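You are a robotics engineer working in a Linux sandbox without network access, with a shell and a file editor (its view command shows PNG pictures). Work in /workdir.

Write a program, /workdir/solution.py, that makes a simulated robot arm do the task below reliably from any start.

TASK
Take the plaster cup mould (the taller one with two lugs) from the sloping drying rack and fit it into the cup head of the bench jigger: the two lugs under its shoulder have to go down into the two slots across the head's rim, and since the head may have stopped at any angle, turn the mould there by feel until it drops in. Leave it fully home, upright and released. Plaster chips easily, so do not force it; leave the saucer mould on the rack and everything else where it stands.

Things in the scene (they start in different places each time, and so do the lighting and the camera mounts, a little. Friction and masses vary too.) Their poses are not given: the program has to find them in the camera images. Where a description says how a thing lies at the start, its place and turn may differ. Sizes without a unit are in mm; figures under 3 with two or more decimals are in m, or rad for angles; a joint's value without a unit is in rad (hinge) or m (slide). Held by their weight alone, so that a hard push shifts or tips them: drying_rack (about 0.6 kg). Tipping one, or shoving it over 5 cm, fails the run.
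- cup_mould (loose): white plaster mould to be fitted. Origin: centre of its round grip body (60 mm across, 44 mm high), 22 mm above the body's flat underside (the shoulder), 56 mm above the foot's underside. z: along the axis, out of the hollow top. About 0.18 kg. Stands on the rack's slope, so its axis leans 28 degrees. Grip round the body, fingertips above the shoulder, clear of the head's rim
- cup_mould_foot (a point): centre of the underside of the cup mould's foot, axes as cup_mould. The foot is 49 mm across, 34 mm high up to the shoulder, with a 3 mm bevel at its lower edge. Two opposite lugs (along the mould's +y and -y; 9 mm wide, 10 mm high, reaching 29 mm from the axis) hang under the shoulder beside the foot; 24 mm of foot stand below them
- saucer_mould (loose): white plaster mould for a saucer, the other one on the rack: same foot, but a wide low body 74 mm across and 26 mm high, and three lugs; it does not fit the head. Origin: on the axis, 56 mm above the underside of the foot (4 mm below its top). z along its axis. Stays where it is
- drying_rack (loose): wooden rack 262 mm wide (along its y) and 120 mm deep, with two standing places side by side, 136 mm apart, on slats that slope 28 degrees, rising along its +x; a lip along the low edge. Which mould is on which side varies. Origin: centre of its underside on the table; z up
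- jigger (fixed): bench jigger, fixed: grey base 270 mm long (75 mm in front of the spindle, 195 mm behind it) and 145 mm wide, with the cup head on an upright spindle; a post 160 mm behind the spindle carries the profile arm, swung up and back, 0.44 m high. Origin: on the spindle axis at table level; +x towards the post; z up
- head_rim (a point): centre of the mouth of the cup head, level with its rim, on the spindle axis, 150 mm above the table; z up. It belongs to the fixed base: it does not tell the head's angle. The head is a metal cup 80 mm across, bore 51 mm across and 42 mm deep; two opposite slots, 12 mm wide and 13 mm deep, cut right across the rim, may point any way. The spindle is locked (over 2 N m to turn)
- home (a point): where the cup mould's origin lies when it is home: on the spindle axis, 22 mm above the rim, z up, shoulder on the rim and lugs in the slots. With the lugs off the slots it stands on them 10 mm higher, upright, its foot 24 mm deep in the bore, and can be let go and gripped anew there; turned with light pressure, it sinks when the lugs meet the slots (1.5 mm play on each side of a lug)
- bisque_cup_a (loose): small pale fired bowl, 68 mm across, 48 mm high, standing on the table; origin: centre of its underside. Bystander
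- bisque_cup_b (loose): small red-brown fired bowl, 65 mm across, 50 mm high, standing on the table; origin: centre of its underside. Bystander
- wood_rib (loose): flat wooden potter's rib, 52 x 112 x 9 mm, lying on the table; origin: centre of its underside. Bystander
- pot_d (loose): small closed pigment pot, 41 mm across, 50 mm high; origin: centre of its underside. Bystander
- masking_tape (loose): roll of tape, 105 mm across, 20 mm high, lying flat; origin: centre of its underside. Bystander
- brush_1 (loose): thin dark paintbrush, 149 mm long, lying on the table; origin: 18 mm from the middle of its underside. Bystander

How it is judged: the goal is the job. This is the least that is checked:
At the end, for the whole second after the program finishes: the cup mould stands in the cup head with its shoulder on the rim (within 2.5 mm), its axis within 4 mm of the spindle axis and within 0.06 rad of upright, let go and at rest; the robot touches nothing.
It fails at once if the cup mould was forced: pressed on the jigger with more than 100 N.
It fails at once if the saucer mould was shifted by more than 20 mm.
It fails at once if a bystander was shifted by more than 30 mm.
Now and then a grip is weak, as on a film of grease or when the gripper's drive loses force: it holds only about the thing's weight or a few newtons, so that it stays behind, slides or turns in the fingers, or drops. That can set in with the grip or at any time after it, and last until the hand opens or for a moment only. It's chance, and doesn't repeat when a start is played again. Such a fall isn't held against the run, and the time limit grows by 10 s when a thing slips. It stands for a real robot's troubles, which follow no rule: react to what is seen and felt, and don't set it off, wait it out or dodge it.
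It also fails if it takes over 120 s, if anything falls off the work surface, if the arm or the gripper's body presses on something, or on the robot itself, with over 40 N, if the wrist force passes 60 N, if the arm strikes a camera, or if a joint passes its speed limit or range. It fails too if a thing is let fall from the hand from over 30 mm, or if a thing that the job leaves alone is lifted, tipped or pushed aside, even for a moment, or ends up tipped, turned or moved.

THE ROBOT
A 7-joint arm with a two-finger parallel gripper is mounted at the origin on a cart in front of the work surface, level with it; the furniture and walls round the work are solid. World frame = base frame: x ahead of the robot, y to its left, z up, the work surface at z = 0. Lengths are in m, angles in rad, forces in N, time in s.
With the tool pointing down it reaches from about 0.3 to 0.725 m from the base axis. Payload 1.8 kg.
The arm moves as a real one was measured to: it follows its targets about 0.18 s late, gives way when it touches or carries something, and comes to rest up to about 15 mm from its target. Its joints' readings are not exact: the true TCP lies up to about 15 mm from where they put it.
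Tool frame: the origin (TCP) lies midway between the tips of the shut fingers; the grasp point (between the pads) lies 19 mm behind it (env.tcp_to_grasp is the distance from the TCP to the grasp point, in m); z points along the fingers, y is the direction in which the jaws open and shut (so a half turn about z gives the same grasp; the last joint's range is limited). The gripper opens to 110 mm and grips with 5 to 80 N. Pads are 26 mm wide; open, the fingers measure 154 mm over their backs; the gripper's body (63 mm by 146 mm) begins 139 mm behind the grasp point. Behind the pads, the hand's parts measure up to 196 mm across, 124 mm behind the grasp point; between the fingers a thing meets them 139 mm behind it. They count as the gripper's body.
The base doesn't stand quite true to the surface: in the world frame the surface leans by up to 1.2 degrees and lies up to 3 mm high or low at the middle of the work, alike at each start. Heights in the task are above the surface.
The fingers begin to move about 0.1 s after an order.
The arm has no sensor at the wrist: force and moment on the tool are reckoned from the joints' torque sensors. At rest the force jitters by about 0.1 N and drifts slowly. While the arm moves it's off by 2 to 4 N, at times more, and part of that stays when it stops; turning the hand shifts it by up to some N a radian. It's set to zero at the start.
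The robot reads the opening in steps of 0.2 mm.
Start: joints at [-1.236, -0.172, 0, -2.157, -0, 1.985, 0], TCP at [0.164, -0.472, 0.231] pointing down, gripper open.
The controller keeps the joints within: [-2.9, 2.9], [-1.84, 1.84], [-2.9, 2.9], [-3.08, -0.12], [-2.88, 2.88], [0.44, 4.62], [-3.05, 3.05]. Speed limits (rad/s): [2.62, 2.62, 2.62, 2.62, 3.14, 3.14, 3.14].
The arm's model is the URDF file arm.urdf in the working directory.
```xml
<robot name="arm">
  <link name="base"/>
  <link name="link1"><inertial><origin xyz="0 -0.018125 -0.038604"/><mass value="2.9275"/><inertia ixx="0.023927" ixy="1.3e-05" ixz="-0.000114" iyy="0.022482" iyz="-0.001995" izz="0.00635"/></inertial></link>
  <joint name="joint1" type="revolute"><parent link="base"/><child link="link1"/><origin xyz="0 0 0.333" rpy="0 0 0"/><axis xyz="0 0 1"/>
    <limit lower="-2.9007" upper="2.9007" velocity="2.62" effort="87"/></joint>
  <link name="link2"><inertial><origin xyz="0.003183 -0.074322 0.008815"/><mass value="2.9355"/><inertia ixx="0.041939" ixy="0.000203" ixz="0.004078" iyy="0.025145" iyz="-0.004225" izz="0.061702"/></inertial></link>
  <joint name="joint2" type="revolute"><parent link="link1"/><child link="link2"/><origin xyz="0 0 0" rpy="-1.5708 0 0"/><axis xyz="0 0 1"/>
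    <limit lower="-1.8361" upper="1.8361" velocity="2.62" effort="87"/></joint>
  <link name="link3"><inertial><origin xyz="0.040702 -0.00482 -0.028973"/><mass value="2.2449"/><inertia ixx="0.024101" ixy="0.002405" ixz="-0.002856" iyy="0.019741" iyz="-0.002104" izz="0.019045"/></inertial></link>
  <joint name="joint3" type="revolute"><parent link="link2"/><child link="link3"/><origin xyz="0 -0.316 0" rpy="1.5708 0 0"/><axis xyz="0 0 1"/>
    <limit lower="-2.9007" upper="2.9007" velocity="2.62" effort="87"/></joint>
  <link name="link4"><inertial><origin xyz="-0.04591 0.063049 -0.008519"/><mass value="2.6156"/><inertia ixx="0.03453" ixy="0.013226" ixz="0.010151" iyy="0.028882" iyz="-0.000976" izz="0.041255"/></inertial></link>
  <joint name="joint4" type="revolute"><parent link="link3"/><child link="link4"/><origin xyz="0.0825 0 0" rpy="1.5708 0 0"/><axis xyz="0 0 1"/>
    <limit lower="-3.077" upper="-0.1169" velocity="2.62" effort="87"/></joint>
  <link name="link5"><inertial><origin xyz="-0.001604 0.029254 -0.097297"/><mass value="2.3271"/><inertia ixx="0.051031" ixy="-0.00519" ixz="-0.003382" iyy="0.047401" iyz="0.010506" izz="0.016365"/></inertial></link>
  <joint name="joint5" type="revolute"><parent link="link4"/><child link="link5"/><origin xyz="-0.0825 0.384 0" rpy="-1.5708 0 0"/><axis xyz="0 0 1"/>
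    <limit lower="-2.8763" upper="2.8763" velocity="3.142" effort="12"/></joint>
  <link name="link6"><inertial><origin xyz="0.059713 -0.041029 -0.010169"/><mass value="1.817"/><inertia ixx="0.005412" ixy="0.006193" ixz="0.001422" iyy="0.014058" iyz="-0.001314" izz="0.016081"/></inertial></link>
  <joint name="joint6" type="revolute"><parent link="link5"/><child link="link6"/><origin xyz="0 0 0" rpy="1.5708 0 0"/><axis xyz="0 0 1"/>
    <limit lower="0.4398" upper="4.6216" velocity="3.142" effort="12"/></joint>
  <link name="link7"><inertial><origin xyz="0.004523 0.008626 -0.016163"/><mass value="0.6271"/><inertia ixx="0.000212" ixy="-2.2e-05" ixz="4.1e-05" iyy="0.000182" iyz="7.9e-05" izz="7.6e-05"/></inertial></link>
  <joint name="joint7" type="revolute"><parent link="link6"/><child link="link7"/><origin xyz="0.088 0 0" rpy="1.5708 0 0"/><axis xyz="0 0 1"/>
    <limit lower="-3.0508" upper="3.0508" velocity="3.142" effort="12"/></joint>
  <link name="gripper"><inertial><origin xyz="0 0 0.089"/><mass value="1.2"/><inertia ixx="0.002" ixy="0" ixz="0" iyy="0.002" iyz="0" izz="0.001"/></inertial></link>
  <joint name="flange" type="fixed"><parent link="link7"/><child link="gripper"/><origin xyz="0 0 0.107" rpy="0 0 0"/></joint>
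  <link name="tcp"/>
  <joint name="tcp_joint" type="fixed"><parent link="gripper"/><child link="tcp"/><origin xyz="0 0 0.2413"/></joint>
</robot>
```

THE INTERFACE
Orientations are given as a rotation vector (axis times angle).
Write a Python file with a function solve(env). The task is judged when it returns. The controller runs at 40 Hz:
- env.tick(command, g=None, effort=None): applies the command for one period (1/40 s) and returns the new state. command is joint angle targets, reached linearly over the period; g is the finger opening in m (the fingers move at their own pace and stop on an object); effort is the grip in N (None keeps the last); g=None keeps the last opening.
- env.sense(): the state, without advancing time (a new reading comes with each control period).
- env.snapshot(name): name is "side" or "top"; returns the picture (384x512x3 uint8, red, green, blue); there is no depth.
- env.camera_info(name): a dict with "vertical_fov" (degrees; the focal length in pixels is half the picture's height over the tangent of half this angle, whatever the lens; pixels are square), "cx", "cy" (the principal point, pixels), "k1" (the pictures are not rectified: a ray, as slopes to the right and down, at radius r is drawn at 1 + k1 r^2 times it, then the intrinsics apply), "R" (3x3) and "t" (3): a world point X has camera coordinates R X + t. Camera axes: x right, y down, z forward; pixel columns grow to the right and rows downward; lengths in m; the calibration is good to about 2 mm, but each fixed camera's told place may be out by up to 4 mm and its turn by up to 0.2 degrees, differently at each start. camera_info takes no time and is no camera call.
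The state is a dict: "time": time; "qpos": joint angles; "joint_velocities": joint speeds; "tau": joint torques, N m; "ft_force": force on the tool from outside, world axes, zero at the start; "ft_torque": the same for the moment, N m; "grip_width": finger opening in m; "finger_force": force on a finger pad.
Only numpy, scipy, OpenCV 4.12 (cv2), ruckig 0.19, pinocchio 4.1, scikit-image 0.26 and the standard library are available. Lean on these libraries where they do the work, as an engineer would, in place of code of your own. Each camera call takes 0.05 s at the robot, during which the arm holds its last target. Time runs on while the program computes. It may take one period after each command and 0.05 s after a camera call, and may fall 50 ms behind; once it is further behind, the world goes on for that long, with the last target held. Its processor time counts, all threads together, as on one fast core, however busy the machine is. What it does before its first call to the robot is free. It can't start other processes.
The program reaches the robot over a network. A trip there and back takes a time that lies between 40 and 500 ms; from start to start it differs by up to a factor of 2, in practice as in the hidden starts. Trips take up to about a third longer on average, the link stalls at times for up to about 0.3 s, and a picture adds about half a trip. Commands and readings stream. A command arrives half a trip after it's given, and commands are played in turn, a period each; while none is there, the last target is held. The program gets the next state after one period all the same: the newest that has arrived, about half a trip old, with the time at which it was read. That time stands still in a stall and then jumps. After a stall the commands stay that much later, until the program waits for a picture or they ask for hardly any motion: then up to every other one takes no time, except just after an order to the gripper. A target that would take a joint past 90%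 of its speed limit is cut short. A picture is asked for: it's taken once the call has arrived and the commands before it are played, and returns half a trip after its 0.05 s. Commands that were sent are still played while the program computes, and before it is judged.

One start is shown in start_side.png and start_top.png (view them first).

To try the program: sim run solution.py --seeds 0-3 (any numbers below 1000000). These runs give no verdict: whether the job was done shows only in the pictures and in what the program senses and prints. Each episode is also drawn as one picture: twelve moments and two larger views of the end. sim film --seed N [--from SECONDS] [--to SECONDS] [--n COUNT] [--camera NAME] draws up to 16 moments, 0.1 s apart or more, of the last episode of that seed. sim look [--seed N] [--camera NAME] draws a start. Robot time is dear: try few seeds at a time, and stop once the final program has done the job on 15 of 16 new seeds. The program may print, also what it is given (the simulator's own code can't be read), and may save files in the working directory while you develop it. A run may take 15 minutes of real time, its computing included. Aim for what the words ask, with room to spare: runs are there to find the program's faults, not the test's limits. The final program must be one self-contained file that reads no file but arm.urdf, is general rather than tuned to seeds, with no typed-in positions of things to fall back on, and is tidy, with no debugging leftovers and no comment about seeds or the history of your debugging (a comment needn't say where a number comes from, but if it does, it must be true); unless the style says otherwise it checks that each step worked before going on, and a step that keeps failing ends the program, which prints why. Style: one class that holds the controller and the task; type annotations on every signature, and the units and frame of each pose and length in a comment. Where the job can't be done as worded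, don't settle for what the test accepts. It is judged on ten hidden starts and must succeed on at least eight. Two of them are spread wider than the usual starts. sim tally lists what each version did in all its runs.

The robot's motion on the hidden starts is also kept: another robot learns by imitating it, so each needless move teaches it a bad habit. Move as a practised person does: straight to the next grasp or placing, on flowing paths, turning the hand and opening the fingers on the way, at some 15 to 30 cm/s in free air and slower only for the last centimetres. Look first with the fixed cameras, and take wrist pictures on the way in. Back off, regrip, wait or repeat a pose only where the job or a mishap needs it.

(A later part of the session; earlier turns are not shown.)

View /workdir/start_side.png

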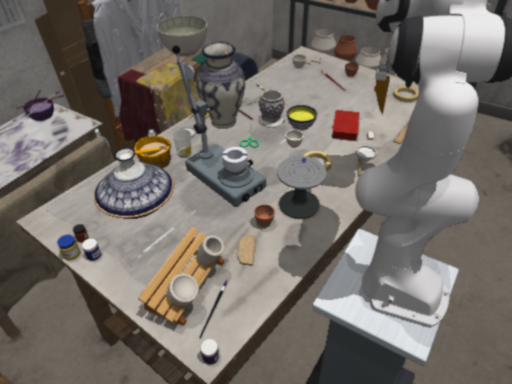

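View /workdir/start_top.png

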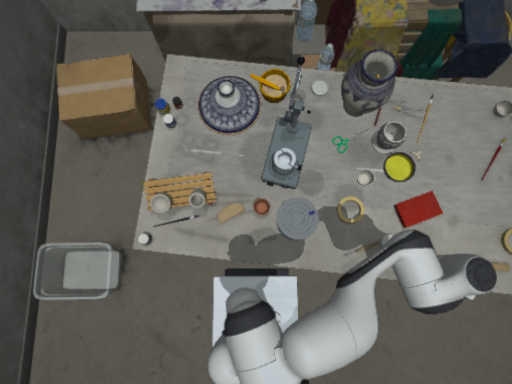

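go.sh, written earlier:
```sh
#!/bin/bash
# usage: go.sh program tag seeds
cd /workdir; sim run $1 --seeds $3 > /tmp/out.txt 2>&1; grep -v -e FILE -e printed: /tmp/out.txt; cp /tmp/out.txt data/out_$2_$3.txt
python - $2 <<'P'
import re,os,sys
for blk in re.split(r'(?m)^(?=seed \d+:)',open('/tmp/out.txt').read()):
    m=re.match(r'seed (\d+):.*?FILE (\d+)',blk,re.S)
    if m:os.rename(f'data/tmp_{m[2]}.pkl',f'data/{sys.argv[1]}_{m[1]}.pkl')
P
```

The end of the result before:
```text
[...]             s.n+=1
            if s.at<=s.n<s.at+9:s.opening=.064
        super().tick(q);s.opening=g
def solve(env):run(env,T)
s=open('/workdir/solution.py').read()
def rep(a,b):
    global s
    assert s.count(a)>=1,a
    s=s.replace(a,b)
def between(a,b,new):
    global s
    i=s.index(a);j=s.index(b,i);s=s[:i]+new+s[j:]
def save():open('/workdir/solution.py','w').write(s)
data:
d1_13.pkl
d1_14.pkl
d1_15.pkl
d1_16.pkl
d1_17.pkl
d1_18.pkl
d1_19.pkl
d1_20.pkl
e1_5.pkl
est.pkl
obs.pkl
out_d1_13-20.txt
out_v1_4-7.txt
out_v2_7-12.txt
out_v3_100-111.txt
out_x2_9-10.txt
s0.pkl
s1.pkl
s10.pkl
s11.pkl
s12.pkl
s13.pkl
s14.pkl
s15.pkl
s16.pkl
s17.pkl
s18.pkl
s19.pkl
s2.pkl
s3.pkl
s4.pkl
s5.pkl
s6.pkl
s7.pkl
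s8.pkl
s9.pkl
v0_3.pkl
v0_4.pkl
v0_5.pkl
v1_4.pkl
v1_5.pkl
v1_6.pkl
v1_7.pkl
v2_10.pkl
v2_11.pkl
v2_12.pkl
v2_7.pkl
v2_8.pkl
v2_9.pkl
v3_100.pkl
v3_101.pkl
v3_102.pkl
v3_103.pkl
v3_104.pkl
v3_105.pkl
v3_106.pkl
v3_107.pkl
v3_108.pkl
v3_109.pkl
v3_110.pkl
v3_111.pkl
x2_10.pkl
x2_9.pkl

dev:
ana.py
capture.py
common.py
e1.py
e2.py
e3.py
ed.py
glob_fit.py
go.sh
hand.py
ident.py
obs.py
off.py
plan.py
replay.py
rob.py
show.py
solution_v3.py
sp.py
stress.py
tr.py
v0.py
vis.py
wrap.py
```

```bash
cd /workdir && cat dev/ana.py dev/off.py dev/stress.py; cat data/out_d1_13-20.txt | head -80
```

```text
import sys;sys.path[:0]=['/workdir','/workdir/dev']
from common import *
import solution as S,pinocchio as pin
from rob import fk
np.set_printoptions(precision=1,suppress=True,linewidth=200)
class Env:
    tcp_to_grasp=.0189
    def __init__(s,d):s.d=d;s.k=0;s.st=d['pics'][0]['st']
    def camera_info(s,n):return s.d['info'][n]
    def sense(s):return s.st
    def snapshot(s,n):p=s.d['pics'][s.k];assert p['cam']==n;s.k+=1;s.st=p['st'];return p['im']
def rd(name):return pickle.load(open(f'/workdir/data/{name}.pkl','rb'))
def restore(d,m):
    f=S.MouldFitter(Env(d));f.estimate=m['est'];f.grasp_joints=m['gj'];f.mould_turn=m['turn'];f.state=m['st'];return f
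if __name__=='__main__':
  rows=[];pan=[]
  for k in (4,5,6,7):
    d=rd(f'v1_{k}');m=d['marks'][-1];f=restore(d,m);print(k,'dq',1e3*f.estimate['joints'],'held',1e3*f.held().translation,pin.log3(f.held().rotation@pin.exp3(np.pi*S.X))*57.3)
    for m in d['marks']:print('   ',m['tag'],1e3*((f.hand(m['st']['qpos'])*f.held()).act(S.SOLE*S.Z)-f.estimate['head']))
    L=d['log'][d['pics'][5]['i']:];P=np.array([1e3*((f.hand(l['qpos'])*f.held()).act(S.SOLE*S.Z)-f.estimate['head']) for l in L]);R=np.array([1e3*((f.hand(l['ref'])*f.held()).act(S.SOLE*S.Z)-f.estimate['head']) for l in L]);t=[l['time'] for l in L]
    pan+=[('%d xy'%k,t,np.r_[P.T[:2],R.T[:2]]),('z',t,np.clip([P[:,2],R[:,2]],-50,20))]
    T=[]
    for i in (2,4,6):
        p=d['pics'][i];u=f.project('side',f.hand(p['st']['qpos']).translation if i<6 else f.estimate['head']+[0,0,.04]);T.append(crop(p['im'],u,30,7))
    rows.append(np.vstack(T))
  cv2.imwrite('/tmp/a.png',np.hstack(rows)[...,::-1]);plot(pan,'/tmp/b.png')
import sys;sys.path[:0]=['/workdir','/workdir/dev']
from common import *
import solution as S,time
np.set_printoptions(precision=4,suppress=True,linewidth=200)
class Env:
    def __init__(s,d):s.d=d;s.st=dict(qpos=np.array([-1.236,-.173,0,-2.156,0,1.985,0]),grip_width=.1105)
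    def camera_info(s,n):return s.d[n+'_info']
    def sense(s):return s.st
    def snapshot(s,n):return s.d[n]
if __name__=='__main__':
  for k in range(20):
    f=S.MouldFitter(Env(load(k)[0]));sc=[];o=f.fit_ring
    def fr(*a):r=o(*a);sc.append(r);return r
    f.fit_ring=fr
    t=time.process_time();p={c:f.look(c) for c in S.CAMERAS};f.find_mould(p);t1=time.process_time();f.find_head(p);t2=time.process_time();f.reconcile()
    q=np.array([r[1] for r in sc]);a=q[:8].reshape(2,4);b=a.sum(1).argmax()
    print(k,'%.2f %.2f %.2f'%(t1-t,t2-t1,time.process_time()-t2),a[b].round(2),a[1-b].round(2),np.round([sc[b*4][0],sc[b*4+1][0]],1).ravel(),q[8:].reshape(-1,2).min(1).round(2),f.estimate['mould'],f.estimate['head'])
import sys;sys.path[:0]=['/workdir/dev']
from ana import *
import off
rng=np.random.default_rng(0);d=load(0)[0]
class E2(off.Env):
    tcp_to_grasp=.0189
    def tick(s,q,g,e):s.st=dict(s.st,time=0,qpos=s.f.reference.copy(),finger_force=30*(g==0),grip_width=.058 if g==0 else g,joint_velocities=np.zeros(7),ft_torque=np.zeros(3));s.Q.append((s.f.reference.copy(),q));return s.st
bad=0;worst=[]
for k in range(150):
    e=E2(d);e.Q=[];f=e.f=S.MouldFitter(e);f.sight_fingers=f.sight_cap=f.sight_held=lambda *a:0;f.reconcile=lambda:0
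    c=np.array([rng.uniform(.36,.63),rng.uniform(-.03,.38),0]);yaw=np.radians(rng.uniform(-30,70));h=np.array([rng.uniform(.48,.66),rng.uniform(-.3,-.07),0])
    if np.linalg.norm(c-h)<.15:continue
    f.expect_mould(pin.SE3(f.upright(yaw)@pin.exp3(-S.SLOPE*S.Y),f.above_table(c,.1006)),[1]*3);f.expect('head',f.above_table(h,.15),[1]*3);f.slots=rng.uniform(0,np.pi);st=f.pick;seq=[]
    try:
        while st.__name__!='release':f.tries[st.__name__]+=1;seq.append(st.__name__);st=st()
        f.let_go();f.move(f.shifted(f.hand(f.reference),.09*S.UP),.2);n=len(e.Q);f.take_stock=lambda *a:0;f.stand_clear()
    except RuntimeError as x:print(k,(c*1e3).round(),round(np.degrees(yaw)),(h*1e3).round(),seq,x);bad+=1;continue
    Q=np.array([q for q,c in e.Q]);C=np.array([c for q,c in e.Q]);H=[f.hand(q) for q in Q[::2]]
    pts=np.array([[x,y,z] for x in(-.013,.013) for y,z in((.05,0),(-.05,0),(.09,-.09),(-.09,-.09),(.098,-.143),(-.098,-.143))]+[[0,0,0]]);P=np.array([pts@T.rotation.T+T.translation for T in H])
    w=np.linalg.norm(P[...,:2]-[.36,-.154],axis=-1)<.1;i=[np.linalg.norm(T.translation[:2]-h[:2]) for T in H];g=int(np.argmin([np.linalg.norm(T.translation-c-[0,0,.09]) for T in H]));hd=np.linalg.norm(P[:g,:,:2]-h[:2],axis=-1)<.055
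    worst.append((abs(np.diff(C,axis=0)).max()*40,Q[:,3].min(),C[:,3].min(),P[w][:,2].min() if w.any() else 1,P[:g][hd][:,2].min() if hd.any() else 1,abs(Q[:,6]).max(),'regrip' in seq))
W=np.array(worst);np.set_printoptions(precision=3);print(bad,len(W),'max',W.max(0),'min',W.min(0),W.mean(0));print(np.sort(W[:,0])[-6:],np.sort(W[:,3])[:6],np.sort(W[:,4])[:6])
seed 13: ran (14.5 s, 0.17 s of it while the program computed)
  peaks (forces smoothed over 0.04 s; joint_speed as a share of its limit): {'wrist_N': 4.26, 'joint_speed': 0.32}
  printed:
    0.6 pick 
    6.2 carry sole [  -3.3  323.2 -102.1] j/s[ 0.5 -0.4] j/t[0.4 0.1]
    drop at tick 79
    9.1 recover 
    10.0 ring [-2.     -6.4167] 0.65 
    stopped: lost
    FILE 3743989
seed 14: ran (15.42 s, 0.18 s of it while the program computed)
  peaks (forces smoothed over 0.04 s; joint_speed as a share of its limit): {'wrist_N': 2.87, 'joint_speed': 0.36}
  printed:
    0.7 pick 
    6.6 carry sole [ -28.7  402.7 -102.3] j/s[0.1 0.2] j/t[-1.2 -0.1]
    drop at tick 78
    9.7 recover 
    10.6 ring [-2.3333  6.0833] 0.60 
    stopped: lost
    FILE 3618953
seed 15: ran (14.83 s, 0.18 s of it while the program computed)
  peaks (forces smoothed over 0.04 s; joint_speed as a share of its limit): {'wrist_N': 2.83, 'joint_speed': 0.37}
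  printed:
    0.6 pick 
    6.6 carry sole [ -83.2  381.7 -101.9] j/s[-0.   0.9] j/t[-0.7  0. ]
    drop at tick 50
    9.0 recover 
    9.9 ring [-4.      5.1667] 0.65 
    stopped: lost
    FILE 3727641
seed 16: ran (14.87 s, 0.17 s of it while the program computed)
  peaks (forces smoothed over 0.04 s; joint_speed as a share of its limit): {'wrist_N': 3.16, 'joint_speed': 0.32}
  printed:
    0.8 pick 
    6.8 carry sole [ -88.6  334.  -101. ] j/s[ 1.  -1.3] j/t[ 0.8 -0.2]
    drop at tick 11
    8.4 recover 
    9.5 ring [0.0417 0.0417] 1.78 
    stopped: lost
    FILE 3485031
seed 17: ran (14.68 s, 0.18 s of it while the program computed)
  peaks (forces smoothed over 0.04 s; joint_speed as a share of its limit): {'wrist_N': 3.71, 'joint_speed': 0.36}
  printed:
    0.7 pick 
    6.5 carry sole [ -63.7  294.3 -101. ] j/s[ 1.3 -0. ] j/t[0.5 0.9]
    drop at tick 45
    8.8 recover 
    9.8 ring [-5.1667  5.8333] 0.55 
    stopped: lost
    FILE 3486684
seed 18: ran (14.69 s, 0.2 s of it while the program computed)
  peaks (forces smoothed over 0.04 s; joint_speed as a share of its limit): {'wrist_N': 3.79, 'joint_speed': 0.36}
  printed:
    0.7 pick 
    6.7 carry sole [ -21.2  254.1 -100.9] j/s[-0.3  0.6] j/t[-0.6 -0.3]
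    drop at tick 51
    8.9 recover 
    9.8 ring [-6.6667  7.25  ] 0.52 
    stopped: lost
    FILE 3649441
seed 19: ran (14.78 s, 0.17 s of it while the program computed)
  peaks (forces smoothed over 0.04 s; joint_speed as a share of its limit): {'wrist_N': 3.27, 'joint_speed': 0.31}
  printed:
    0.6 pick 
    6.8 carry sole [ -31.4  435.4 -103. ] j/s[-1.   0.3] j/t[-0.8 -1.1]
    drop at tick 40
    8.9 recover 
    9.8 ring [ 5.25   -6.5833] 0.47 
    stopped: lost
    FILE 3626536
seed 20: ran (15.8 s, 0.18 s of it while the program computed)
  peaks (forces smoothed over 0.04 s; joint_speed as a share of its limit): {'wrist_N': 4.19, 'joint_speed': 0.33}
  printed:
    0.7 pick 
    6.9 carry sole [-165.9  502.  -101.5] j/s[ 0.9 -1.7] j/t[ 1.6 -0.8]
    drop at tick 76
    10.0 recover 
    11.0 ring [-3.9167  2.4167] 0.78 
    stopped: lost
    FILE 3823655
```

```bash
cd /workdir && cat > /tmp/t1.py <<'E'
import sys;sys.path[:0]=['/workdir/dev']
from ana import *
import glob,os
np.set_printoptions(precision=2,suppress=True,linewidth=200)
names=[os.path.basename(p)[:-4] for p in sorted(glob.glob('data/[vdxe]*_*.pkl')) if 'est' not in p]
for n in names:
    d=rd(n)
    try:
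        f=S.MouldFitter(Env(d));P={c:f.look(c) for c in [d['pics'][0]['cam'],d['pics'][1]['cam']]};f.find_head(P);f.reconcile()
    except Exception as e:print(n,e);continue
    last=[p for p in d['pics'] if p['cam']=='side'][-1]['im']
    black=np.float32(np.percentile(last[::2,::2,2],0.1));L=np.maximum(last.astype(np.float32)-black,0)
    out=[]
    for pic in (P['side'],L):
        so=f.search;r=[]
        def se(*a):r.append(so(*a));return r[-1]
        f.search=se;h=f.height_in_head(pic);del f.search
        px,nr=f.trace('side',f.arc(.0255,0),f.upright(0),f.estimate['head'])
        hollow=np.arcsinh(-f.contrast(pic[...,1].copy(),px,nr)/10).mean()
        # brightness of bore middle vs start
        mid=f.sample(pic,f.project('side',f.arc(.012,0)[0]@f.upright(0).T+f.estimate['head'])).mean()
        out.append('h %5.1f q %.2f hollow %5.2f mid %3.0f'%(r[0][0][1]*1e3,r[0][1],hollow,mid))
    print(n.ljust(7),' | '.join(out))
E
python /tmp/t1.py
```

```text
d1_13   h  -3.9 q 0.64 hollow  2.23 mid 111 | h  -4.2 q 0.64 hollow  2.23 mid 111
d1_14   h  -4.6 q 0.79 hollow  2.22 mid  92 | h  -4.6 q 0.79 hollow  2.22 mid  92
d1_15   h  -5.7 q 1.51 hollow  2.37 mid  78 | h  -5.7 q 1.51 hollow  2.37 mid  78
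d1_16   h  -5.7 q 0.84 hollow  2.46 mid  73 | h  -5.7 q 0.83 hollow  2.46 mid  73
d1_17   h  -4.2 q 0.70 hollow  2.07 mid 107 | h  -4.2 q 0.69 hollow  2.08 mid 107
d1_18   h  -5.7 q 0.71 hollow  2.22 mid 100 | h  -5.7 q 0.71 hollow  2.22 mid 100
d1_19   h  -5.7 q 0.78 hollow  2.08 mid 110 | h  -5.7 q 0.78 hollow  2.08 mid 111
d1_20   h  37.8 q 1.10 hollow  2.17 mid 106 | h  37.8 q 1.10 hollow  2.18 mid 106
e1_5 'cam'
v0_3 'cam'
v0_4 'cam'
v0_5 'cam'
v1_4    h  -5.0 q 0.77 hollow  2.35 mid  79 | h  -0.9 q 1.37 hollow  1.00 mid  71
v1_5    h  -5.0 q 0.64 hollow  2.46 mid  81 | h  10.0 q 1.52 hollow  1.01 mid  71
v1_6    h  -5.7 q 0.81 hollow  2.25 mid  97 | h   0.6 q 1.32 hollow  0.79 mid  99
v1_7    h  36.6 q 0.61 hollow  2.44 mid 111 | h  37.0 q 0.96 hollow  0.34 mid  94
v2_10   h  37.8 q 0.74 hollow  2.01 mid 100 | h   0.6 q 1.51 hollow  0.91 mid  92
v2_11   h  -5.4 q 0.74 hollow  1.70 mid 108 | h   0.3 q 1.50 hollow  0.65 mid 113
v2_12   h  -5.7 q 0.70 hollow  2.46 mid 119 | h  -0.5 q 1.86 hollow  1.40 mid  92
v2_7    h  36.6 q 0.61 hollow  2.44 mid 111 | h   3.3 q 1.34 hollow  0.33 mid  97
v2_8    h  -4.2 q 0.79 hollow  2.26 mid 109 | h   0.6 q 1.13 hollow  0.18 mid  87
v2_9    h  -3.5 q 0.76 hollow  2.54 mid  77 | h   1.8 q 1.46 hollow  0.62 mid  86
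v3_100  h  -5.7 q 0.87 hollow  2.50 mid  74 | h   1.0 q 1.43 hollow  0.72 mid  75
v3_101  h  -5.7 q 1.39 hollow  2.51 mid  84 | h   0.3 q 1.87 hollow  1.32 mid  65
v3_102  h  -5.4 q 0.77 hollow  2.13 mid  86 | h   0.3 q 1.42 hollow  1.23 mid  84
v3_103  h  22.8 q 1.12 hollow  2.46 mid  96 | h  -0.5 q 1.64 hollow  0.94 mid  77
v3_104  h  -5.7 q 0.97 hollow  2.14 mid 123 | h   1.8 q 1.29 hollow  0.13 mid 113
v3_105  h  -2.7 q 0.83 hollow  2.40 mid  77 | h  -1.2 q 1.77 hollow  1.18 mid  81
v3_106  h  -5.7 q 0.69 hollow  1.62 mid 113 | h  -0.5 q 1.58 hollow  0.98 mid  66
v3_107  h  -4.6 q 0.96 hollow  2.32 mid  94 | h  -1.6 q 1.60 hollow  1.31 mid  99
v3_108  h  -5.7 q 0.80 hollow  2.10 mid 134 | h   1.0 q 1.38 hollow  0.92 mid  96
v3_109  h  -5.7 q 0.83 hollow  2.47 mid  99 | h  -0.5 q 1.54 hollow  1.03 mid  85
v3_110  h  -2.0 q 0.93 hollow  1.20 mid 146 | h   0.3 q 1.73 hollow  0.12 mid 176
v3_111  h  -3.1 q 0.87 hollow  1.53 mid 107 | h  -0.1 q 1.52 hollow  0.65 mid 147
x2_10   h  37.8 q 0.74 hollow  2.01 mid 100 | h   6.6 q 0.79 hollow  1.26 mid  98
x2_9    h  -3.5 q 0.76 hollow  2.54 mid  77 | h   8.1 q 0.96 hollow  1.95 mid  78
```

```bash
cd /workdir && cat > /tmp/t2.py <<'E'
import sys;sys.path[:0]=['/workdir/dev']
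from ana import *
import glob,os
names=[os.path.basename(p)[:-4] for p in sorted(glob.glob('data/[vdx]*_*.pkl')) if 'v0' not in p]
for n in names:
    d=rd(n)
    f=S.MouldFitter(Env(d));P={c:f.look(c) for c in [d['pics'][0]['cam'],d['pics'][1]['cam']]};f.find_head(P);f.reconcile()
    last=[p for p in d['pics'] if p['cam']=='side'][-1]['im']
    black=np.float32(np.percentile(last[::2,::2,2],0.1));L=np.maximum(last.astype(np.float32)-black,0)
    out=[]
    for mode in (0,1,2):
        so=f.search;r=[];es=f.edge_strength
        def se(*a):r.append(so(*a));return r[-1]
        if mode==1:f.edge_strength=lambda p,*a:es(p-P['side'],*a)
        if mode==2:f.edge_strength=lambda p,*a:np.minimum(es(p-P['side'],*a),es(p,*a))
        f.search=se;h=f.height_in_head(L);del f.search;f.__dict__.pop('edge_strength',0)
        out.append('h %5.1f q %.2f'%(r[0][0][1]*1e3,r[0][1]))
    print(n.ljust(7),' | '.join(out))
E
python /tmp/t2.py
```

```text
d1_13   h  -4.2 q 0.64 | h  22.0 q 0.06 | h  22.0 q 0.05
d1_14   h  -4.6 q 0.79 | h  28.8 q 0.06 | h  28.4 q 0.06
d1_15   h  -5.7 q 1.51 | h   1.0 q 0.06 | h   1.0 q 0.06
d1_16   h  -5.7 q 0.83 | h  28.4 q 0.06 | h  29.1 q 0.05
d1_17   h  -4.2 q 0.69 | h  36.6 q 0.06 | h  36.3 q 0.06
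d1_18   h  -5.7 q 0.71 | h  20.5 q 0.06 | h  20.5 q 0.05
d1_19   h  -5.7 q 0.78 | h  -2.7 q 0.06 | h  -2.7 q 0.05
d1_20   h  37.8 q 1.10 | h   8.9 q 0.06 | h  36.3 q 0.06
v1_4    h  -0.9 q 1.37 | h  -1.6 q 1.55 | h  -0.9 q 1.31
v1_5    h  10.0 q 1.52 | h   8.9 q 1.64 | h   9.3 q 1.47
v1_6    h   0.6 q 1.32 | h   0.6 q 1.47 | h   0.6 q 1.27
v1_7    h  37.0 q 0.96 | h  -5.7 q 0.92 | h  34.4 q 0.50
v2_10   h   0.6 q 1.51 | h   0.6 q 1.49 | h   0.6 q 1.40
v2_11   h   0.3 q 1.50 | h  -0.1 q 1.46 | h  -0.1 q 1.39
v2_12   h  -0.5 q 1.86 | h  -1.2 q 1.93 | h  -1.2 q 1.81
v2_7    h   3.3 q 1.34 | h  -3.5 q 1.51 | h   3.3 q 1.32
v2_8    h   0.6 q 1.13 | h  -0.9 q 1.44 | h   1.0 q 1.07
v2_9    h   1.8 q 1.46 | h   1.4 q 1.63 | h   1.4 q 1.43
v3_100  h   1.0 q 1.43 | h  -5.7 q 1.69 | h   1.0 q 1.33
v3_101  h   0.3 q 1.87 | h   0.6 q 1.83 | h   0.6 q 1.68
v3_102  h   0.3 q 1.42 | h   1.8 q 1.42 | h   1.4 q 1.28
v3_103  h  -0.5 q 1.64 | h  -0.9 q 1.60 | h  -0.9 q 1.41
v3_104  h   1.8 q 1.29 | h  -0.5 q 1.64 | h   0.6 q 1.26
v3_105  h  -1.2 q 1.77 | h  -0.5 q 1.62 | h  -0.5 q 1.55
v3_106  h  -0.5 q 1.58 | h  -0.1 q 1.56 | h  -0.1 q 1.45
v3_107  h  -1.6 q 1.60 | h  -3.1 q 1.54 | h  -2.0 q 1.39
v3_108  h   1.0 q 1.38 | h   1.0 q 1.54 | h   1.0 q 1.31
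v3_109  h  -0.5 q 1.54 | h  -1.2 q 1.70 | h  -0.9 q 1.49
v3_110  h   0.3 q 1.73 | h   1.0 q 1.92 | h   0.6 q 1.64
v3_111  h  -0.1 q 1.52 | h   1.4 q 1.50 | h   0.6 q 1.36
x2_10   h   6.6 q 0.79 | h  10.8 q 0.90 | h  11.1 q 0.71
x2_9    h   8.1 q 0.96 | h  11.9 q 0.94 | h  11.5 q 0.85
```

```bash
cd /workdir && cat > /tmp/e.py <<'E'
import sys;sys.path[:0]=['/workdir/dev']
from ed import *
rep('''
        def score(offsets: Array) -> Array:
            origins = home.translation + offsets @ [across, Z] @ home.rotation.T
            return self.edge_strength(picture, *self.trace("side", outline, home.rotation, origins)).mean(axis=-1)

        (_, height), quality = self.search(score, [0, 0.016], [0.003, 0.0195], [5, 27], 3)
        return float(height) if quality > 0.85 and height > -0.004 else None
''','''        change = picture - self.first_view

        def score(offsets: Array) -> Array:  # only those edges count that the empty head did not show
            traced = self.trace("side", outline, home.rotation, home.act(np.zeros(3)) + offsets @ [across, UP])
            return np.minimum(self.edge_strength(picture, *traced), self.edge_strength(change, *traced)).mean(axis=-1)

        (_, height), quality = self.search(score, [0, 0.016], [0.003, 0.0195], [5, 27], 3)
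        return float(height) if quality > 0.7 else None
'''.replace("home.act(np.zeros(3))","home.translation"))
rep('''        self.rack_place = pin''','''        self.first_view = np.zeros((384, 512, 3), np.float32)  # the side picture of the start
        self.rack_place = pin''')
rep('''        self.find_mould(pictures)
''','''        self.first_view = pictures["side"]
        self.find_mould(pictures)
''')
save()
E
python /tmp/e.py; grep -n "first_view" solution.py; awk 'length>120' solution.py
cat > /tmp/t3.py <<'E'
exec(open('/workdir/dev/stress.py').read().split('bad=0')[0])
for k in range(12):
    e=E2(d);e.Q=[];f=e.f=S.MouldFitter(e);f.sight_fingers=f.sight_cap=f.sight_held=lambda *a:0;f.reconcile=lambda:0
    c=np.array([rng.uniform(.36,.63),rng.uniform(-.03,.38),0]);yaw=np.radians(rng.uniform(-30,70));h=np.array([rng.uniform(.48,.66),rng.uniform(-.3,-.07),0])
    if np.linalg.norm(c-h)<.15:continue
    f.expect_mould(pin.SE3(f.upright(yaw)@pin.exp3(-S.SLOPE*S.Y),f.above_table(c,.1006)),[1]*3);f.expect('head',f.above_table(h,.15),[1]*3);f.slots=rng.uniform(0,np.pi);st=f.pick;seq=[]
    while st.__name__!='release':f.tries[st.__name__]+=1;seq.append((st.__name__,len(e.Q)));st=st()
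    seq.append(('rel',len(e.Q)));f.let_go();f.move(f.shifted(f.hand(f.reference),.09*S.UP),.2);seq.append(('sc',len(e.Q)));f.take_stock=lambda *a:0;f.stand_clear();seq.append(('',len(e.Q)))
    C=abs(np.diff([c for q,c in e.Q],axis=0))*40
    print(k,[(a[0],'%.1f'%C[max(a[1]-1,0):b[1]-1].max(),int(C[max(a[1]-1,0):b[1]-1].max(0).argmax())+1) for a,b in zip(seq,seq[1:])])
E
python /tmp/t3.py
```

```text
123:        self.first_view = np.zeros((384, 512, 3), np.float32)  # the side picture of the start
668:        change = picture - self.first_view
731:        self.first_view = pictures["side"]
0 [('pick', '0.8', 1), ('carry', '1.3', 7), ('insert', '1.1', 4), ('turn', '1.0', 7), ('rel', '2.1', 7), ('sc', '0.8', 1)]
1 [('pick', '0.8', 7), ('carry', '1.1', 7), ('insert', '1.6', 4), ('turn', '1.0', 7), ('rel', '2.2', 7), ('sc', '0.9', 4)]
3 [('pick', '0.8', 1), ('carry', '1.1', 6), ('insert', '1.0', 4), ('turn', '1.0', 7), ('rel', '2.0', 7), ('sc', '0.8', 1)]
4 [('pick', '0.8', 1), ('carry', '1.2', 6), ('insert', '1.7', 4), ('turn', '1.1', 7), ('rel', '2.1', 7), ('sc', '1.1', 7)]
5 [('pick', '0.8', 1), ('carry', '1.1', 6), ('insert', '1.1', 4), ('turn', '1.2', 7), ('rel', '2.2', 7), ('sc', '1.0', 7)]
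6 [('pick', '0.8', 7), ('carry', '1.1', 4), ('insert', '1.7', 4), ('turn', '1.1', 7), ('rel', '2.1', 7), ('sc', '1.2', 4)]
7 [('pick', '0.8', 1), ('carry', '1.4', 6), ('insert', '1.5', 7), ('turn', '1.2', 7), ('rel', '2.2', 7), ('sc', '0.9', 7)]
8 [('pick', '1.1', 7), ('carry', '1.1', 4), ('insert', '1.5', 4), ('turn', '1.0', 7), ('rel', '2.0', 7), ('sc', '1.0', 4)]
9 [('pick', '0.9', 1), ('carry', '1.1', 4), ('insert', '1.4', 7), ('turn', '1.1', 7), ('rel', '1.8', 7), ('sc', '0.8', 4)]
10 [('pick', '0.9', 1), ('carry', '1.1', 6), ('insert', '1.1', 4), ('turn', '1.1', 7), ('rel', '1.8', 7), ('sc', '0.9', 7)]
11 [('pick', '1.0', 7), ('carry', '0.9', 7), ('insert', '1.1', 4), ('turn', '1.2', 7), ('rel', '2.1', 7), ('sc', '1.2', 7)]
```

```bash
cd /workdir && dev/go.sh dev/wrap.py v4 112-115
```

```text
seed 112: ran (16.34 s, 0.28 s of it while the program computed)
  peaks (forces smoothed over 0.04 s; joint_speed as a share of its limit): {'wrist_N': 7.85, 'joint_speed': 0.31}
    9.3 aim held [ -1.    0.  -13.9] pitch 0.00 j/s[ 0.3 -0.6] j/t[0.6 0.4] s/s[-0.1 -0.8] s/s[-0.4 -0.9]
    11.5 turn sole [  1.1  -0.5 -22.9]
    13.2 release sole [  0.   -0.4 -33.2]
       height -0.5 q 1.50
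    HOME
seed 113: ran (16.86 s, 0.3 s of it while the program computed)
  peaks (forces smoothed over 0.04 s; joint_speed as a share of its limit): {'wrist_N': 10.46, 'joint_speed': 0.37}
    9.3 aim held [ -5.8   0.  -14.5] pitch 0.00 j/s[-1.5 -1. ] j/t[-0.2 -2. ] s/s[ 0.3 -0.8] s/s[-0.3 -0.5]
    11.7 turn sole [  0.6  -1.4 -23.8]
    13.5 release sole [ -0.7  -2.4 -34.3]
       height -1.2 q 1.32
    HOME
seed 114: ran (15.49 s, 0.26 s of it while the program computed)
  peaks (forces smoothed over 0.04 s; joint_speed as a share of its limit): {'wrist_N': 7.86, 'joint_speed': 0.36}
    8.2 aim held [ 1.6  0.  -8.8] pitch 0.00 j/s[ 1.  -0.8] j/t[0.6 0.6] s/s[0.1 1.3] s/s[-0.2  1.4]
    10.6 turn sole [  2.3   0.2 -20.1]
    12.3 release sole [  0.5  -0.5 -30.5]
       height -1.6 q 1.32
    HOME
seed 115: ran (15.63 s, 0.29 s of it while the program computed)
  peaks (forces smoothed over 0.04 s; joint_speed as a share of its limit): {'wrist_N': 8.0, 'joint_speed': 0.35}
    8.4 aim held [  0.8   0.  -12.8] pitch 0.07 j/s[ 0.6 -0.2] j/t[0.8 0.1] s/s[ 0.1 -0.5] s/s[ 0.1 -0.5]
    10.7 turn sole [  1.9  -0.2 -22.8]
    12.4 release sole [  1.1  -0.  -33.2]
       height -1.6 q 1.25
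    HOME
seed 112 drawn, picture: /workdir/pics/film_60_112.png
seed 113 drawn, picture: /workdir/pics/film_60_113.png
seed 114 drawn, picture: /workdir/pics/film_60_114.png
seed 115 drawn, picture: /workdir/pics/film_60_115.png
4 run
```

View /workdir/pics/film_60_113.png

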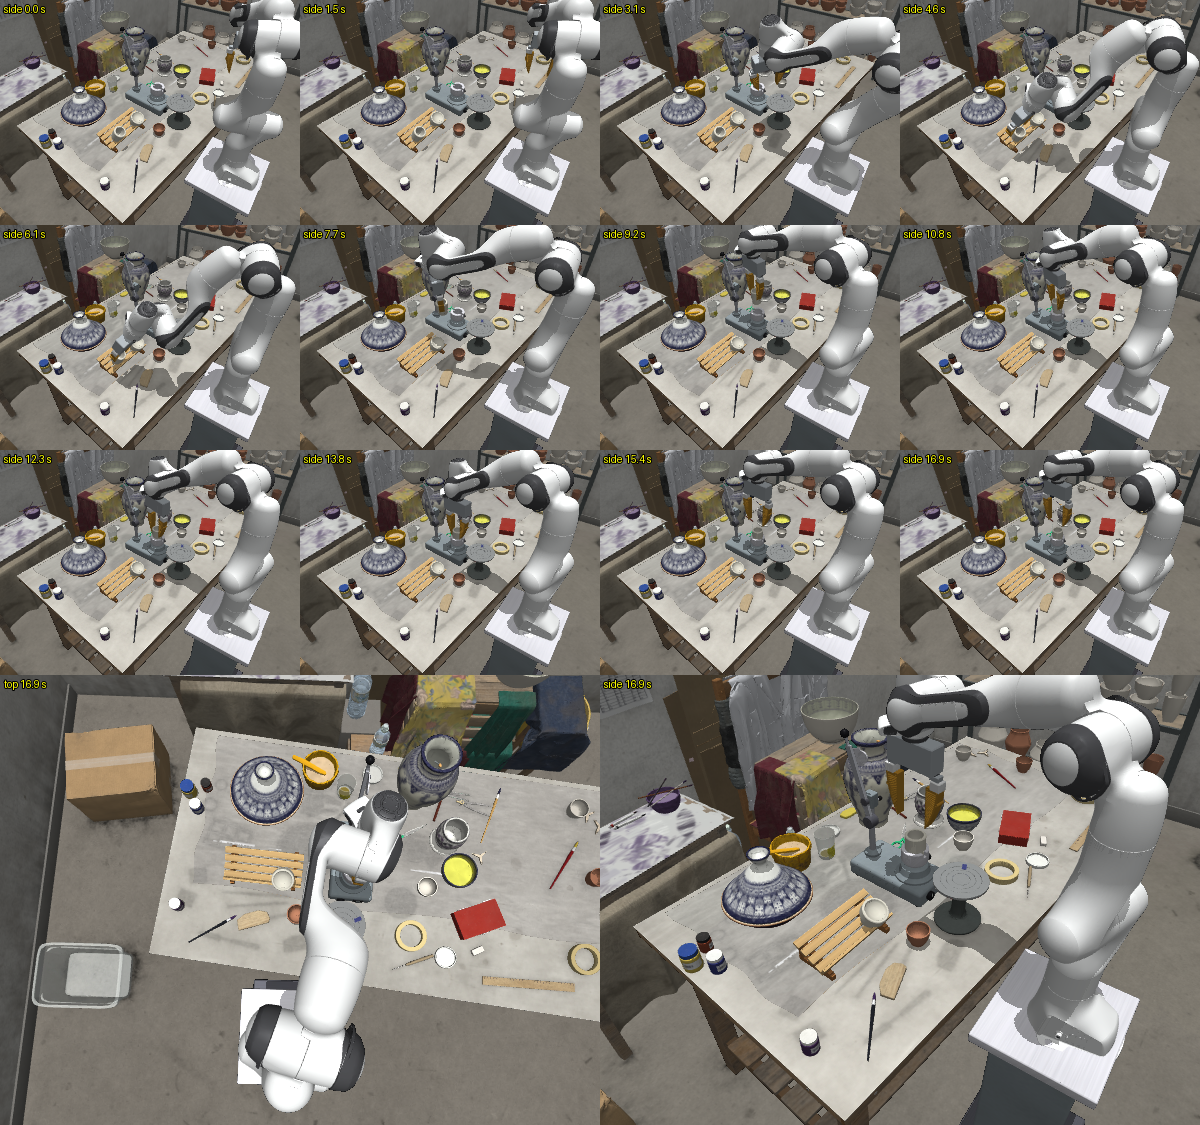

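```bash
cd /workdir && cat > dev/faults.py <<'E'
import sys;sys.path[:0]=['/workdir/dev']
from wrap import *
import pinocchio as pin
class Stay(Dev):  # left behind on the rack
    n=-1
    def carry(s):
        if s.n<0:s.n=0
        return super().carry()
    def tick(s,q):
        g=s.opening
        if s.n>=0:
            s.n+=1
            if 4<=s.n<30:s.opening=.066
        super().tick(q);s.opening=g
class Slots(Dev):
    def find_slots(s,p):return super().find_slots(p)+1.4
class Miss(Dev):
    def over_head(s,*a):
        p=super().over_head(*a)
        return s.shifted(p,s.upright(s.facing())@np.array([.004,.008,0])) if s.tries['insert']==1 and a[1]<.04 else p
class Slid(Dev):  # grasp is really 5 mm high and pitched, unknown to the program
    def grasp_pose(s,pitch):
        if s.tries['regrip']:return super().grasp_pose(pitch)
        return s.shifted(super().grasp_pose(pitch+.25),.004*s.mould_axes[:,2])
    def carry(s):
        s.grasp_joints=s.nearest_joints(S.MouldFitter.grasp_pose(s,0.),s.grasp_joints);return super().carry()
E
for c in Stay Slots Miss Slid; do printf "import sys;sys.path[:0]=['/workdir/dev']\nfrom faults import *\ndef solve(env):run(env,$c)\n" > dev/f_$c.py; done
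dev/go.sh dev/f_Stay.py fs 116; dev/go.sh dev/f_Slots.py fl 117; dev/go.sh dev/f_Miss.py fm 118; dev/go.sh dev/f_Slid.py fd 119
```

```text
seed 116: ran (24.65 s, 0.28 s of it while the program computed)
  peaks (forces smoothed over 0.04 s; joint_speed as a share of its limit): {'wrist_N': 7.63, 'joint_speed': 0.31}
    6.6 recover 
       height None q 0.55
    7.5 pick 
    9.4 carry 
    12.7 aim held [ -1.3   0.  -11.7] pitch -0.00 j/s[ 0.  -0.3] j/t[-0.1 -0.2] s/s[ 0.5 -0.2] s/s[ 0.5 -0.2]
    14.9 turn sole [  1.4  -0.6 -23.4]
    16.4 release sole [  0.1  -0.  -38.2]
       height 10.0 q 1.51
    18.2 regrip 
    19.9 turn sole [  0.5  -0.3 -24. ]
    21.4 release sole [  0.6  -0.2 -34.3]
       height 1.0 q 1.49
    HOME
seed 116 drawn, picture: /workdir/pics/film_61_116.png
1 run
seed 117: ran (2.23 s, 0.12 s of it while the program computed)
  peaks (forces smoothed over 0.04 s; joint_speed as a share of its limit): {'wrist_N': 0.11, 'joint_speed': 0.0}
    stopped: the cup mould is not to be seen on the rack
1 run
seed 118: ran (21.45 s, 0.42 s of it while the program computed)
  peaks (forces smoothed over 0.04 s; joint_speed as a share of its limit): {'wrist_N': 13.16, 'joint_speed': 0.36}
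    9.0 aim held [ -0.5   0.  -12.2] pitch -0.00 j/s[ 0.5 -0.2] j/t[0.4 0. ] s/s[ 0.6 -0.2] s/s[ 0.5 -0.2]
    11.4 back_off sole [6.2 8.5 0.2]
    12.6 insert 
    13.7 aim held [ -0.5   0.  -12.5] pitch -0.00 j/s[0.  0.2] j/t[0.1 0. ] s/s[ 0.1 -0.1] s/s[ 0.1 -0.2]
    16.1 turn sole [  0.1  -1.6 -23. ]
    17.9 release sole [  0.   -1.8 -33.6]
       height -1.6 q 1.43
    HOME
seed 118 drawn, picture: /workdir/pics/film_63_118.png
1 run
seed 119: ran (28.33 s, 0.52 s of it while the program computed)
  peaks (forces smoothed over 0.04 s; joint_speed as a share of its limit): {'wrist_N': 8.88, 'joint_speed': 0.36}
    9.1 aim held [-1.9  0.  -3.8] pitch 0.25 j/s[-0.3  0.1] j/t[-0.9 -0.8] s/s[0. 0.] s/s[0. 0.]
    11.5 back_off sole [ 4.7 -2.8 -6.6]
    12.8 insert 
    13.8 aim held [-2.3  0.  -4.1] pitch 0.26 j/s[-0.4  0.2] j/t[-0.2 -0.8] s/s[-0.2 -0. ] s/s[-0.5  0.2]
    16.4 back_off sole [ 2.5 -4.4 -6.3]
    17.7 insert 
    18.6 aim held [-2.7  0.  -3.9] pitch 0.27 j/s[-0.2 -0.1] j/t[-0.2 -0.4] s/s[ 0.2 -0.1] s/s[-0.4  0.1]
    21.7 regrip 
    23.1 turn sole [  0.6  -0.  -24. ]
    24.9 release sole [  1.   -0.9 -34.4]
       height -0.5 q 1.33
    HOME
seed 119 drawn, picture: /workdir/pics/film_64_119.png
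1 run
```

```bash
cd /workdir && cat > /tmp/t4.py <<'E'
import sys;sys.path[:0]=['/workdir/dev']
from ana import *
np.set_printoptions(precision=3)
d=rd('fl_117');f=S.MouldFitter(Env(d));P={c:f.look(c) for c in S.CAMERAS}
print(f.spot_rack(P['top']));r=f.find_rack(P);print(r)
o=f.fit_ring
def fr(*a):x=o(*a);print(a[0],a[3],x);return x
f.fit_ring=fr
try:f.find_mould(P)
except Exception as e:print(e)
T=[]
for c,p in zip(S.CAMERAS,d['pics']):
    im=cv2.resize(p['im'],None,fx=2,fy=2,interpolation=cv2.INTER_CUBIC)
    for y in(-1,1):
        u=f.project(c,r.act(S.RACK_EDGE*[1,y,1]));cv2.circle(im,tuple(((u+.5)*2).astype(int).tolist()),3,(255,0,0),1)
    u=f.project(c,f.rack_place.translation);cv2.circle(im,tuple(((u+.5)*2).astype(int).tolist()),3,(0,255,0),1)
    T.append(im)
cv2.imwrite('/tmp/a.png',np.vstack(T)[...,::-1])
d=rd('fs_116');m=[m for m in d['marks'] if m['tag']=='turn'][0]
f=S.MouldFitter(Env(d));f.estimate=m['est'];f.grasp_joints=m['gj'];f.mould_axes=m['turn']
for l in d['log'][m['i']-10:m['i']+75:3]:
    f.state=l;print('%.2f sole %.1f ff %.1f w %.4f'%(l['time'],1e3*f.sole_height(),l['finger_force'],l['grip_width']),l['ft_force'],'%.2f'%l['ft_torque'][2],l['e'])
E
python /tmp/t4.py
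```

View /tmp/a.png

```text
(array([0.436, 0.136, 0.001]), np.float64(0.4188790204786391))
  R =
  0.885639  -0.464143  0.0146963
  0.463988   0.885749  0.0127968
-0.0189567 -0.0045144    0.99981
  p =    0.434783    0.133663 0.000899508

side (0.03, 0.021) (array([0.292, 2.583]), 0.7488164901733398)
side (0.037, 0.029) (array([-0.333,  2.625]), 0.712012529373169)
top (0.03, 0.021) (array([-0.625,  1.   ]), 1.3160412311553955)
top (0.037, 0.029) (array([-1.   ,  0.542]), 0.7395896911621094)
side (0.03, 0.021) (array([ 6.083, -5.083]), 0.5675007104873657)
side (0.037, 0.029) (array([ 1.625, -3.125]), 0.8227276802062988)
top (0.03, 0.021) (array([-2.75 , -3.083]), 0.49995139241218567)
top (0.037, 0.029) (array([ 5.917, -6.958]), 0.9148219227790833)
side (0.03, 0.021) (array([0.292, 2.583]), 0.7488164901733398)
top (0.03, 0.021) (array([-0.625,  1.   ]), 1.3160412311553955)
the cup mould is not to be seen on the rack
14.71 sole -23.2 ff 30.0 w 0.0571 [-3.976  0.641  0.219] -0.11 30.0
14.78 sole -23.6 ff 30.0 w 0.0571 [-3.008  0.63   2.359] -0.09 30.0
14.86 sole -23.4 ff 30.0 w 0.0571 [-2.806  0.728 -0.384] -0.07 30.0
14.93 sole -23.4 ff 30.0 w 0.0571 [-2.912  0.751  0.186] -0.08 30.0
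15.01 sole -23.4 ff 30.0 w 0.0571 [-2.434  0.295  0.213] -0.06 13.0
15.08 sole -23.4 ff 30.0 w 0.0571 [-2.387  0.447  0.019] -0.06 13.0
15.16 sole -23.4 ff 30.0 w 0.0571 [-2.551  0.379  0.036] -0.08 13.0
15.23 sole -23.4 ff 13.0 w 0.0582 [-2.166  0.66  -0.101] -0.08 13.0
15.31 sole -23.3 ff 13.0 w 0.0582 [-1.896  0.789 -1.966] -0.08 13.0
15.38 sole -23.7 ff 13.0 w 0.0582 [-1.276 -0.254  2.4  ] -0.14 13.0
15.45 sole -24.1 ff 13.0 w 0.0582 [-1.897 -0.309  1.278] -0.14 13.0
15.53 sole -25.0 ff 13.0 w 0.0582 [-2.582  0.699  1.964] -0.15 13.0
15.61 sole -25.8 ff 13.0 w 0.0582 [-1.659  1.899  1.368] -0.12 13.0
15.68 sole -26.5 ff 13.0 w 0.0584 [0.177 0.916 1.413] -0.09 13.0
15.76 sole -26.9 ff 13.0 w 0.0584 [-1.82   1.023  2.764] -0.15 13.0
15.83 sole -27.1 ff 13.0 w 0.0584 [-0.03  -0.322  1.214] -0.11 13.0
15.91 sole -27.2 ff 13.0 w 0.0584 [-0.579  1.003  2.639] -0.09 13.0
15.98 sole -27.2 ff 13.0 w 0.0584 [-0.043  0.462  2.887] -0.07 13.0
16.06 sole -27.3 ff 13.0 w 0.0584 [-0.201  0.926  3.074] -0.05 13.0
16.13 sole -28.1 ff 13.0 w 0.0584 [-1.822  1.059  4.251] -0.06 13.0
16.21 sole -30.2 ff 13.0 w 0.0584 [-2.089  1.081  4.024] -0.06 13.0
16.28 sole -33.3 ff 13.0 w 0.0584 [-2.74   1.195  2.962] -0.09 13.0
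16.36 sole -36.4 ff 13.0 w 0.0582 [-2.368  0.165  2.365] -0.09 13.0
16.43 sole -39.0 ff 13.0 w 0.0582 [-1.214 -0.299  1.11 ] -0.06 13.0
16.51 sole -40.6 ff 13.0 w 0.0580 [-1.681 -0.366  1.852] -0.08 13.0
16.57 sole -41.2 ff 13.0 w 0.0580 [-2.852 -0.452  1.919] -0.11 13.0
16.66 sole -41.2 ff 13.0 w 0.0580 [-2.665 -0.411  1.882] -0.10 13.0
16.73 sole -41.2 ff 13.0 w 0.0580 [-2.92  -0.352  1.981] -0.10 13.0
16.81 sole -41.2 ff 0.0 w 0.0724 [-3.422 -0.625  0.715] -0.11 13.0
```

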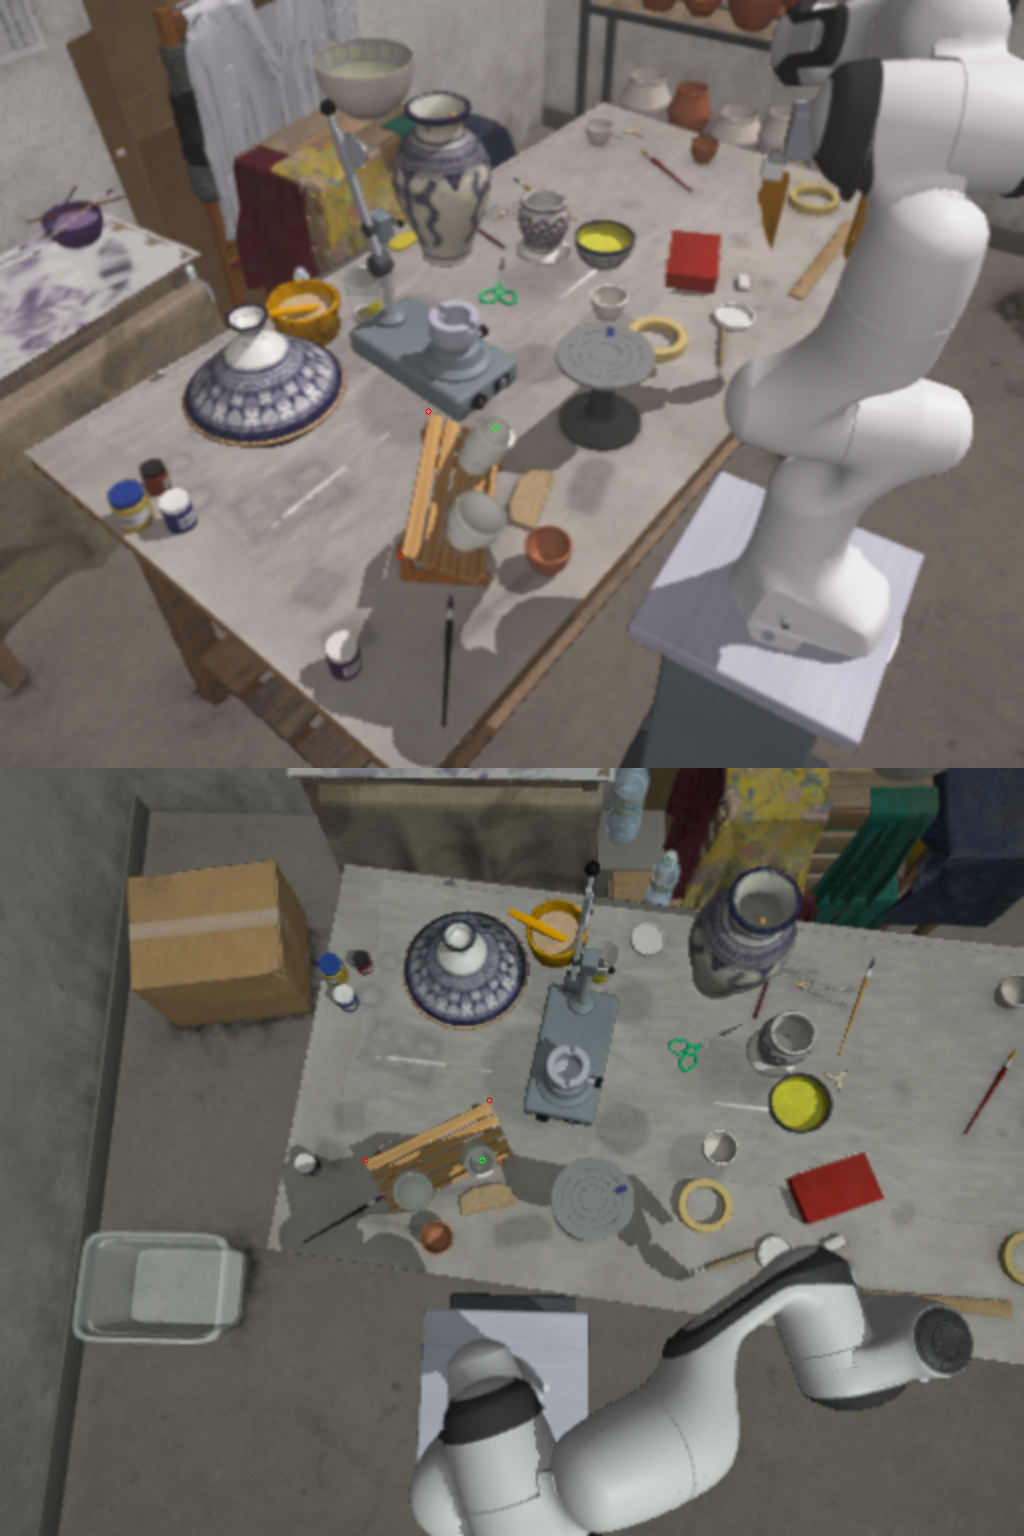

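```bash
cd /workdir && cat dev/capture.py dev/common.py; time sim look --seed 120 --camera top; sim look --help 2>&1 | head -20
```

```text
import numpy as np, pickle
def solve(env):
    d={}
    for n in ['side','top']:
        d[n]=env.snapshot(n); d[n+'_info']=env.camera_info(n)
    name='/workdir/data/cap_%d.pkl'%int(abs(d['side_info']['t'][0])*1e7)
    pickle.dump(d,open(name,'wb'))
    print(name)
import pickle,cv2,numpy as np
class Cam:
    def __init__(s,i):
        s.R=np.array(i['R']);s.t=np.array(i['t']);s.f=192/np.tan(np.radians(i['vertical_fov'])/2);s.c=np.array([i['cx'],i['cy']]);s.k=i['k1'];s.o=-s.R.T@s.t
    def proj(s,X):
        p=np.asarray(X)@s.R.T+s.t;u=p[...,:2]/p[...,2:];return s.c+s.f*u*(1+s.k*(u**2).sum(-1,keepdims=True))
    def ray(s,uv):
        d=(np.asarray(uv,float)-s.c)/s.f;u=d.copy()
        for _ in range(5):u=d/(1+s.k*(u**2).sum(-1,keepdims=True))
        return np.concatenate([u,np.ones(u.shape[:-1]+(1,))],-1)@s.R
    def onz(s,uv,z):
        r=s.ray(uv);return s.o+r*((z-s.o[2])/r[...,2:])
def load(s):
    d=pickle.load(open(f'/workdir/data/s{s}.pkl','rb'));return d,{n:Cam(d[n+'_info']) for n in ['side','top']}
def crop(im,uv,h,z):
    M=np.array([[z,0,h*z-uv[0]*z],[0,z,h*z-uv[1]*z]],float)
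    return cv2.warpAffine(im,M,(2*h*z,2*h*z),flags=cv2.INTER_CUBIC)
def tri(c,uv):
    A=np.zeros((3,3));b=np.zeros(3)
    for n,p in uv.items():
        r=c[n].ray(p);r/=np.linalg.norm(r);P=np.eye(3)-np.outer(r,r);A+=P;b+=P@c[n].o
    X=np.linalg.solve(A,b);return X,[np.round(c[n].proj(X)-p,1) for n,p in uv.items()]
def plot(panels,name,W=1800,H=170):
    out=[]
    for title,t,ys in panels:
        im=np.full((H,W,3),255,np.uint8);ys=np.atleast_2d(np.array(ys,float));lo,hi=np.nanmin(ys),np.nanmax(ys)+1e-9;t=np.array(t)
        X=(t-t[0])/(t[-1]-t[0])*(W-70)+65
        for k in np.arange(np.ceil(t[0]),t[-1]):
            x=int((k-t[0])/(t[-1]-t[0])*(W-70)+65);cv2.line(im,(x,0),(x,H),(230,230,230));cv2.putText(im,'%d'%k,(x,H-2),0,.35,(90,90,90))
        Y=lambda y:H-10-(y-lo)/(hi-lo)*(H-25)
        if lo<0<hi:cv2.line(im,(65,int(Y(0))),(W,int(Y(0))),(180,180,180))
        for y,c in zip(ys,[(0,0,255),(0,150,0),(255,0,0),(0,0,0),(200,0,200),(0,180,200)]):cv2.polylines(im,[np.int32(np.c_[X,Y(y)]*8)],False,c,1,cv2.LINE_AA,3)
        cv2.putText(im,title,(70,12),0,.45,(0,0,0));cv2.putText(im,'%.3g'%hi,(0,18),0,.45,(0,0,0));cv2.putText(im,'%.3g'%lo,(0,H-8),0,.45,(0,0,0));im[-1]=0;out.append(im)
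    cv2.imwrite(name,np.vstack(out))
picture: /workdir/pics/look_3.png
usage: sim look [-h] [--seed SEED] [--camera CAMERA]

options:
  -h, --help       show this help message and exit
  --seed SEED
  --camera CAMERA

real	0m3.419s
user	0m0.028s
sys	0m0.012s
```

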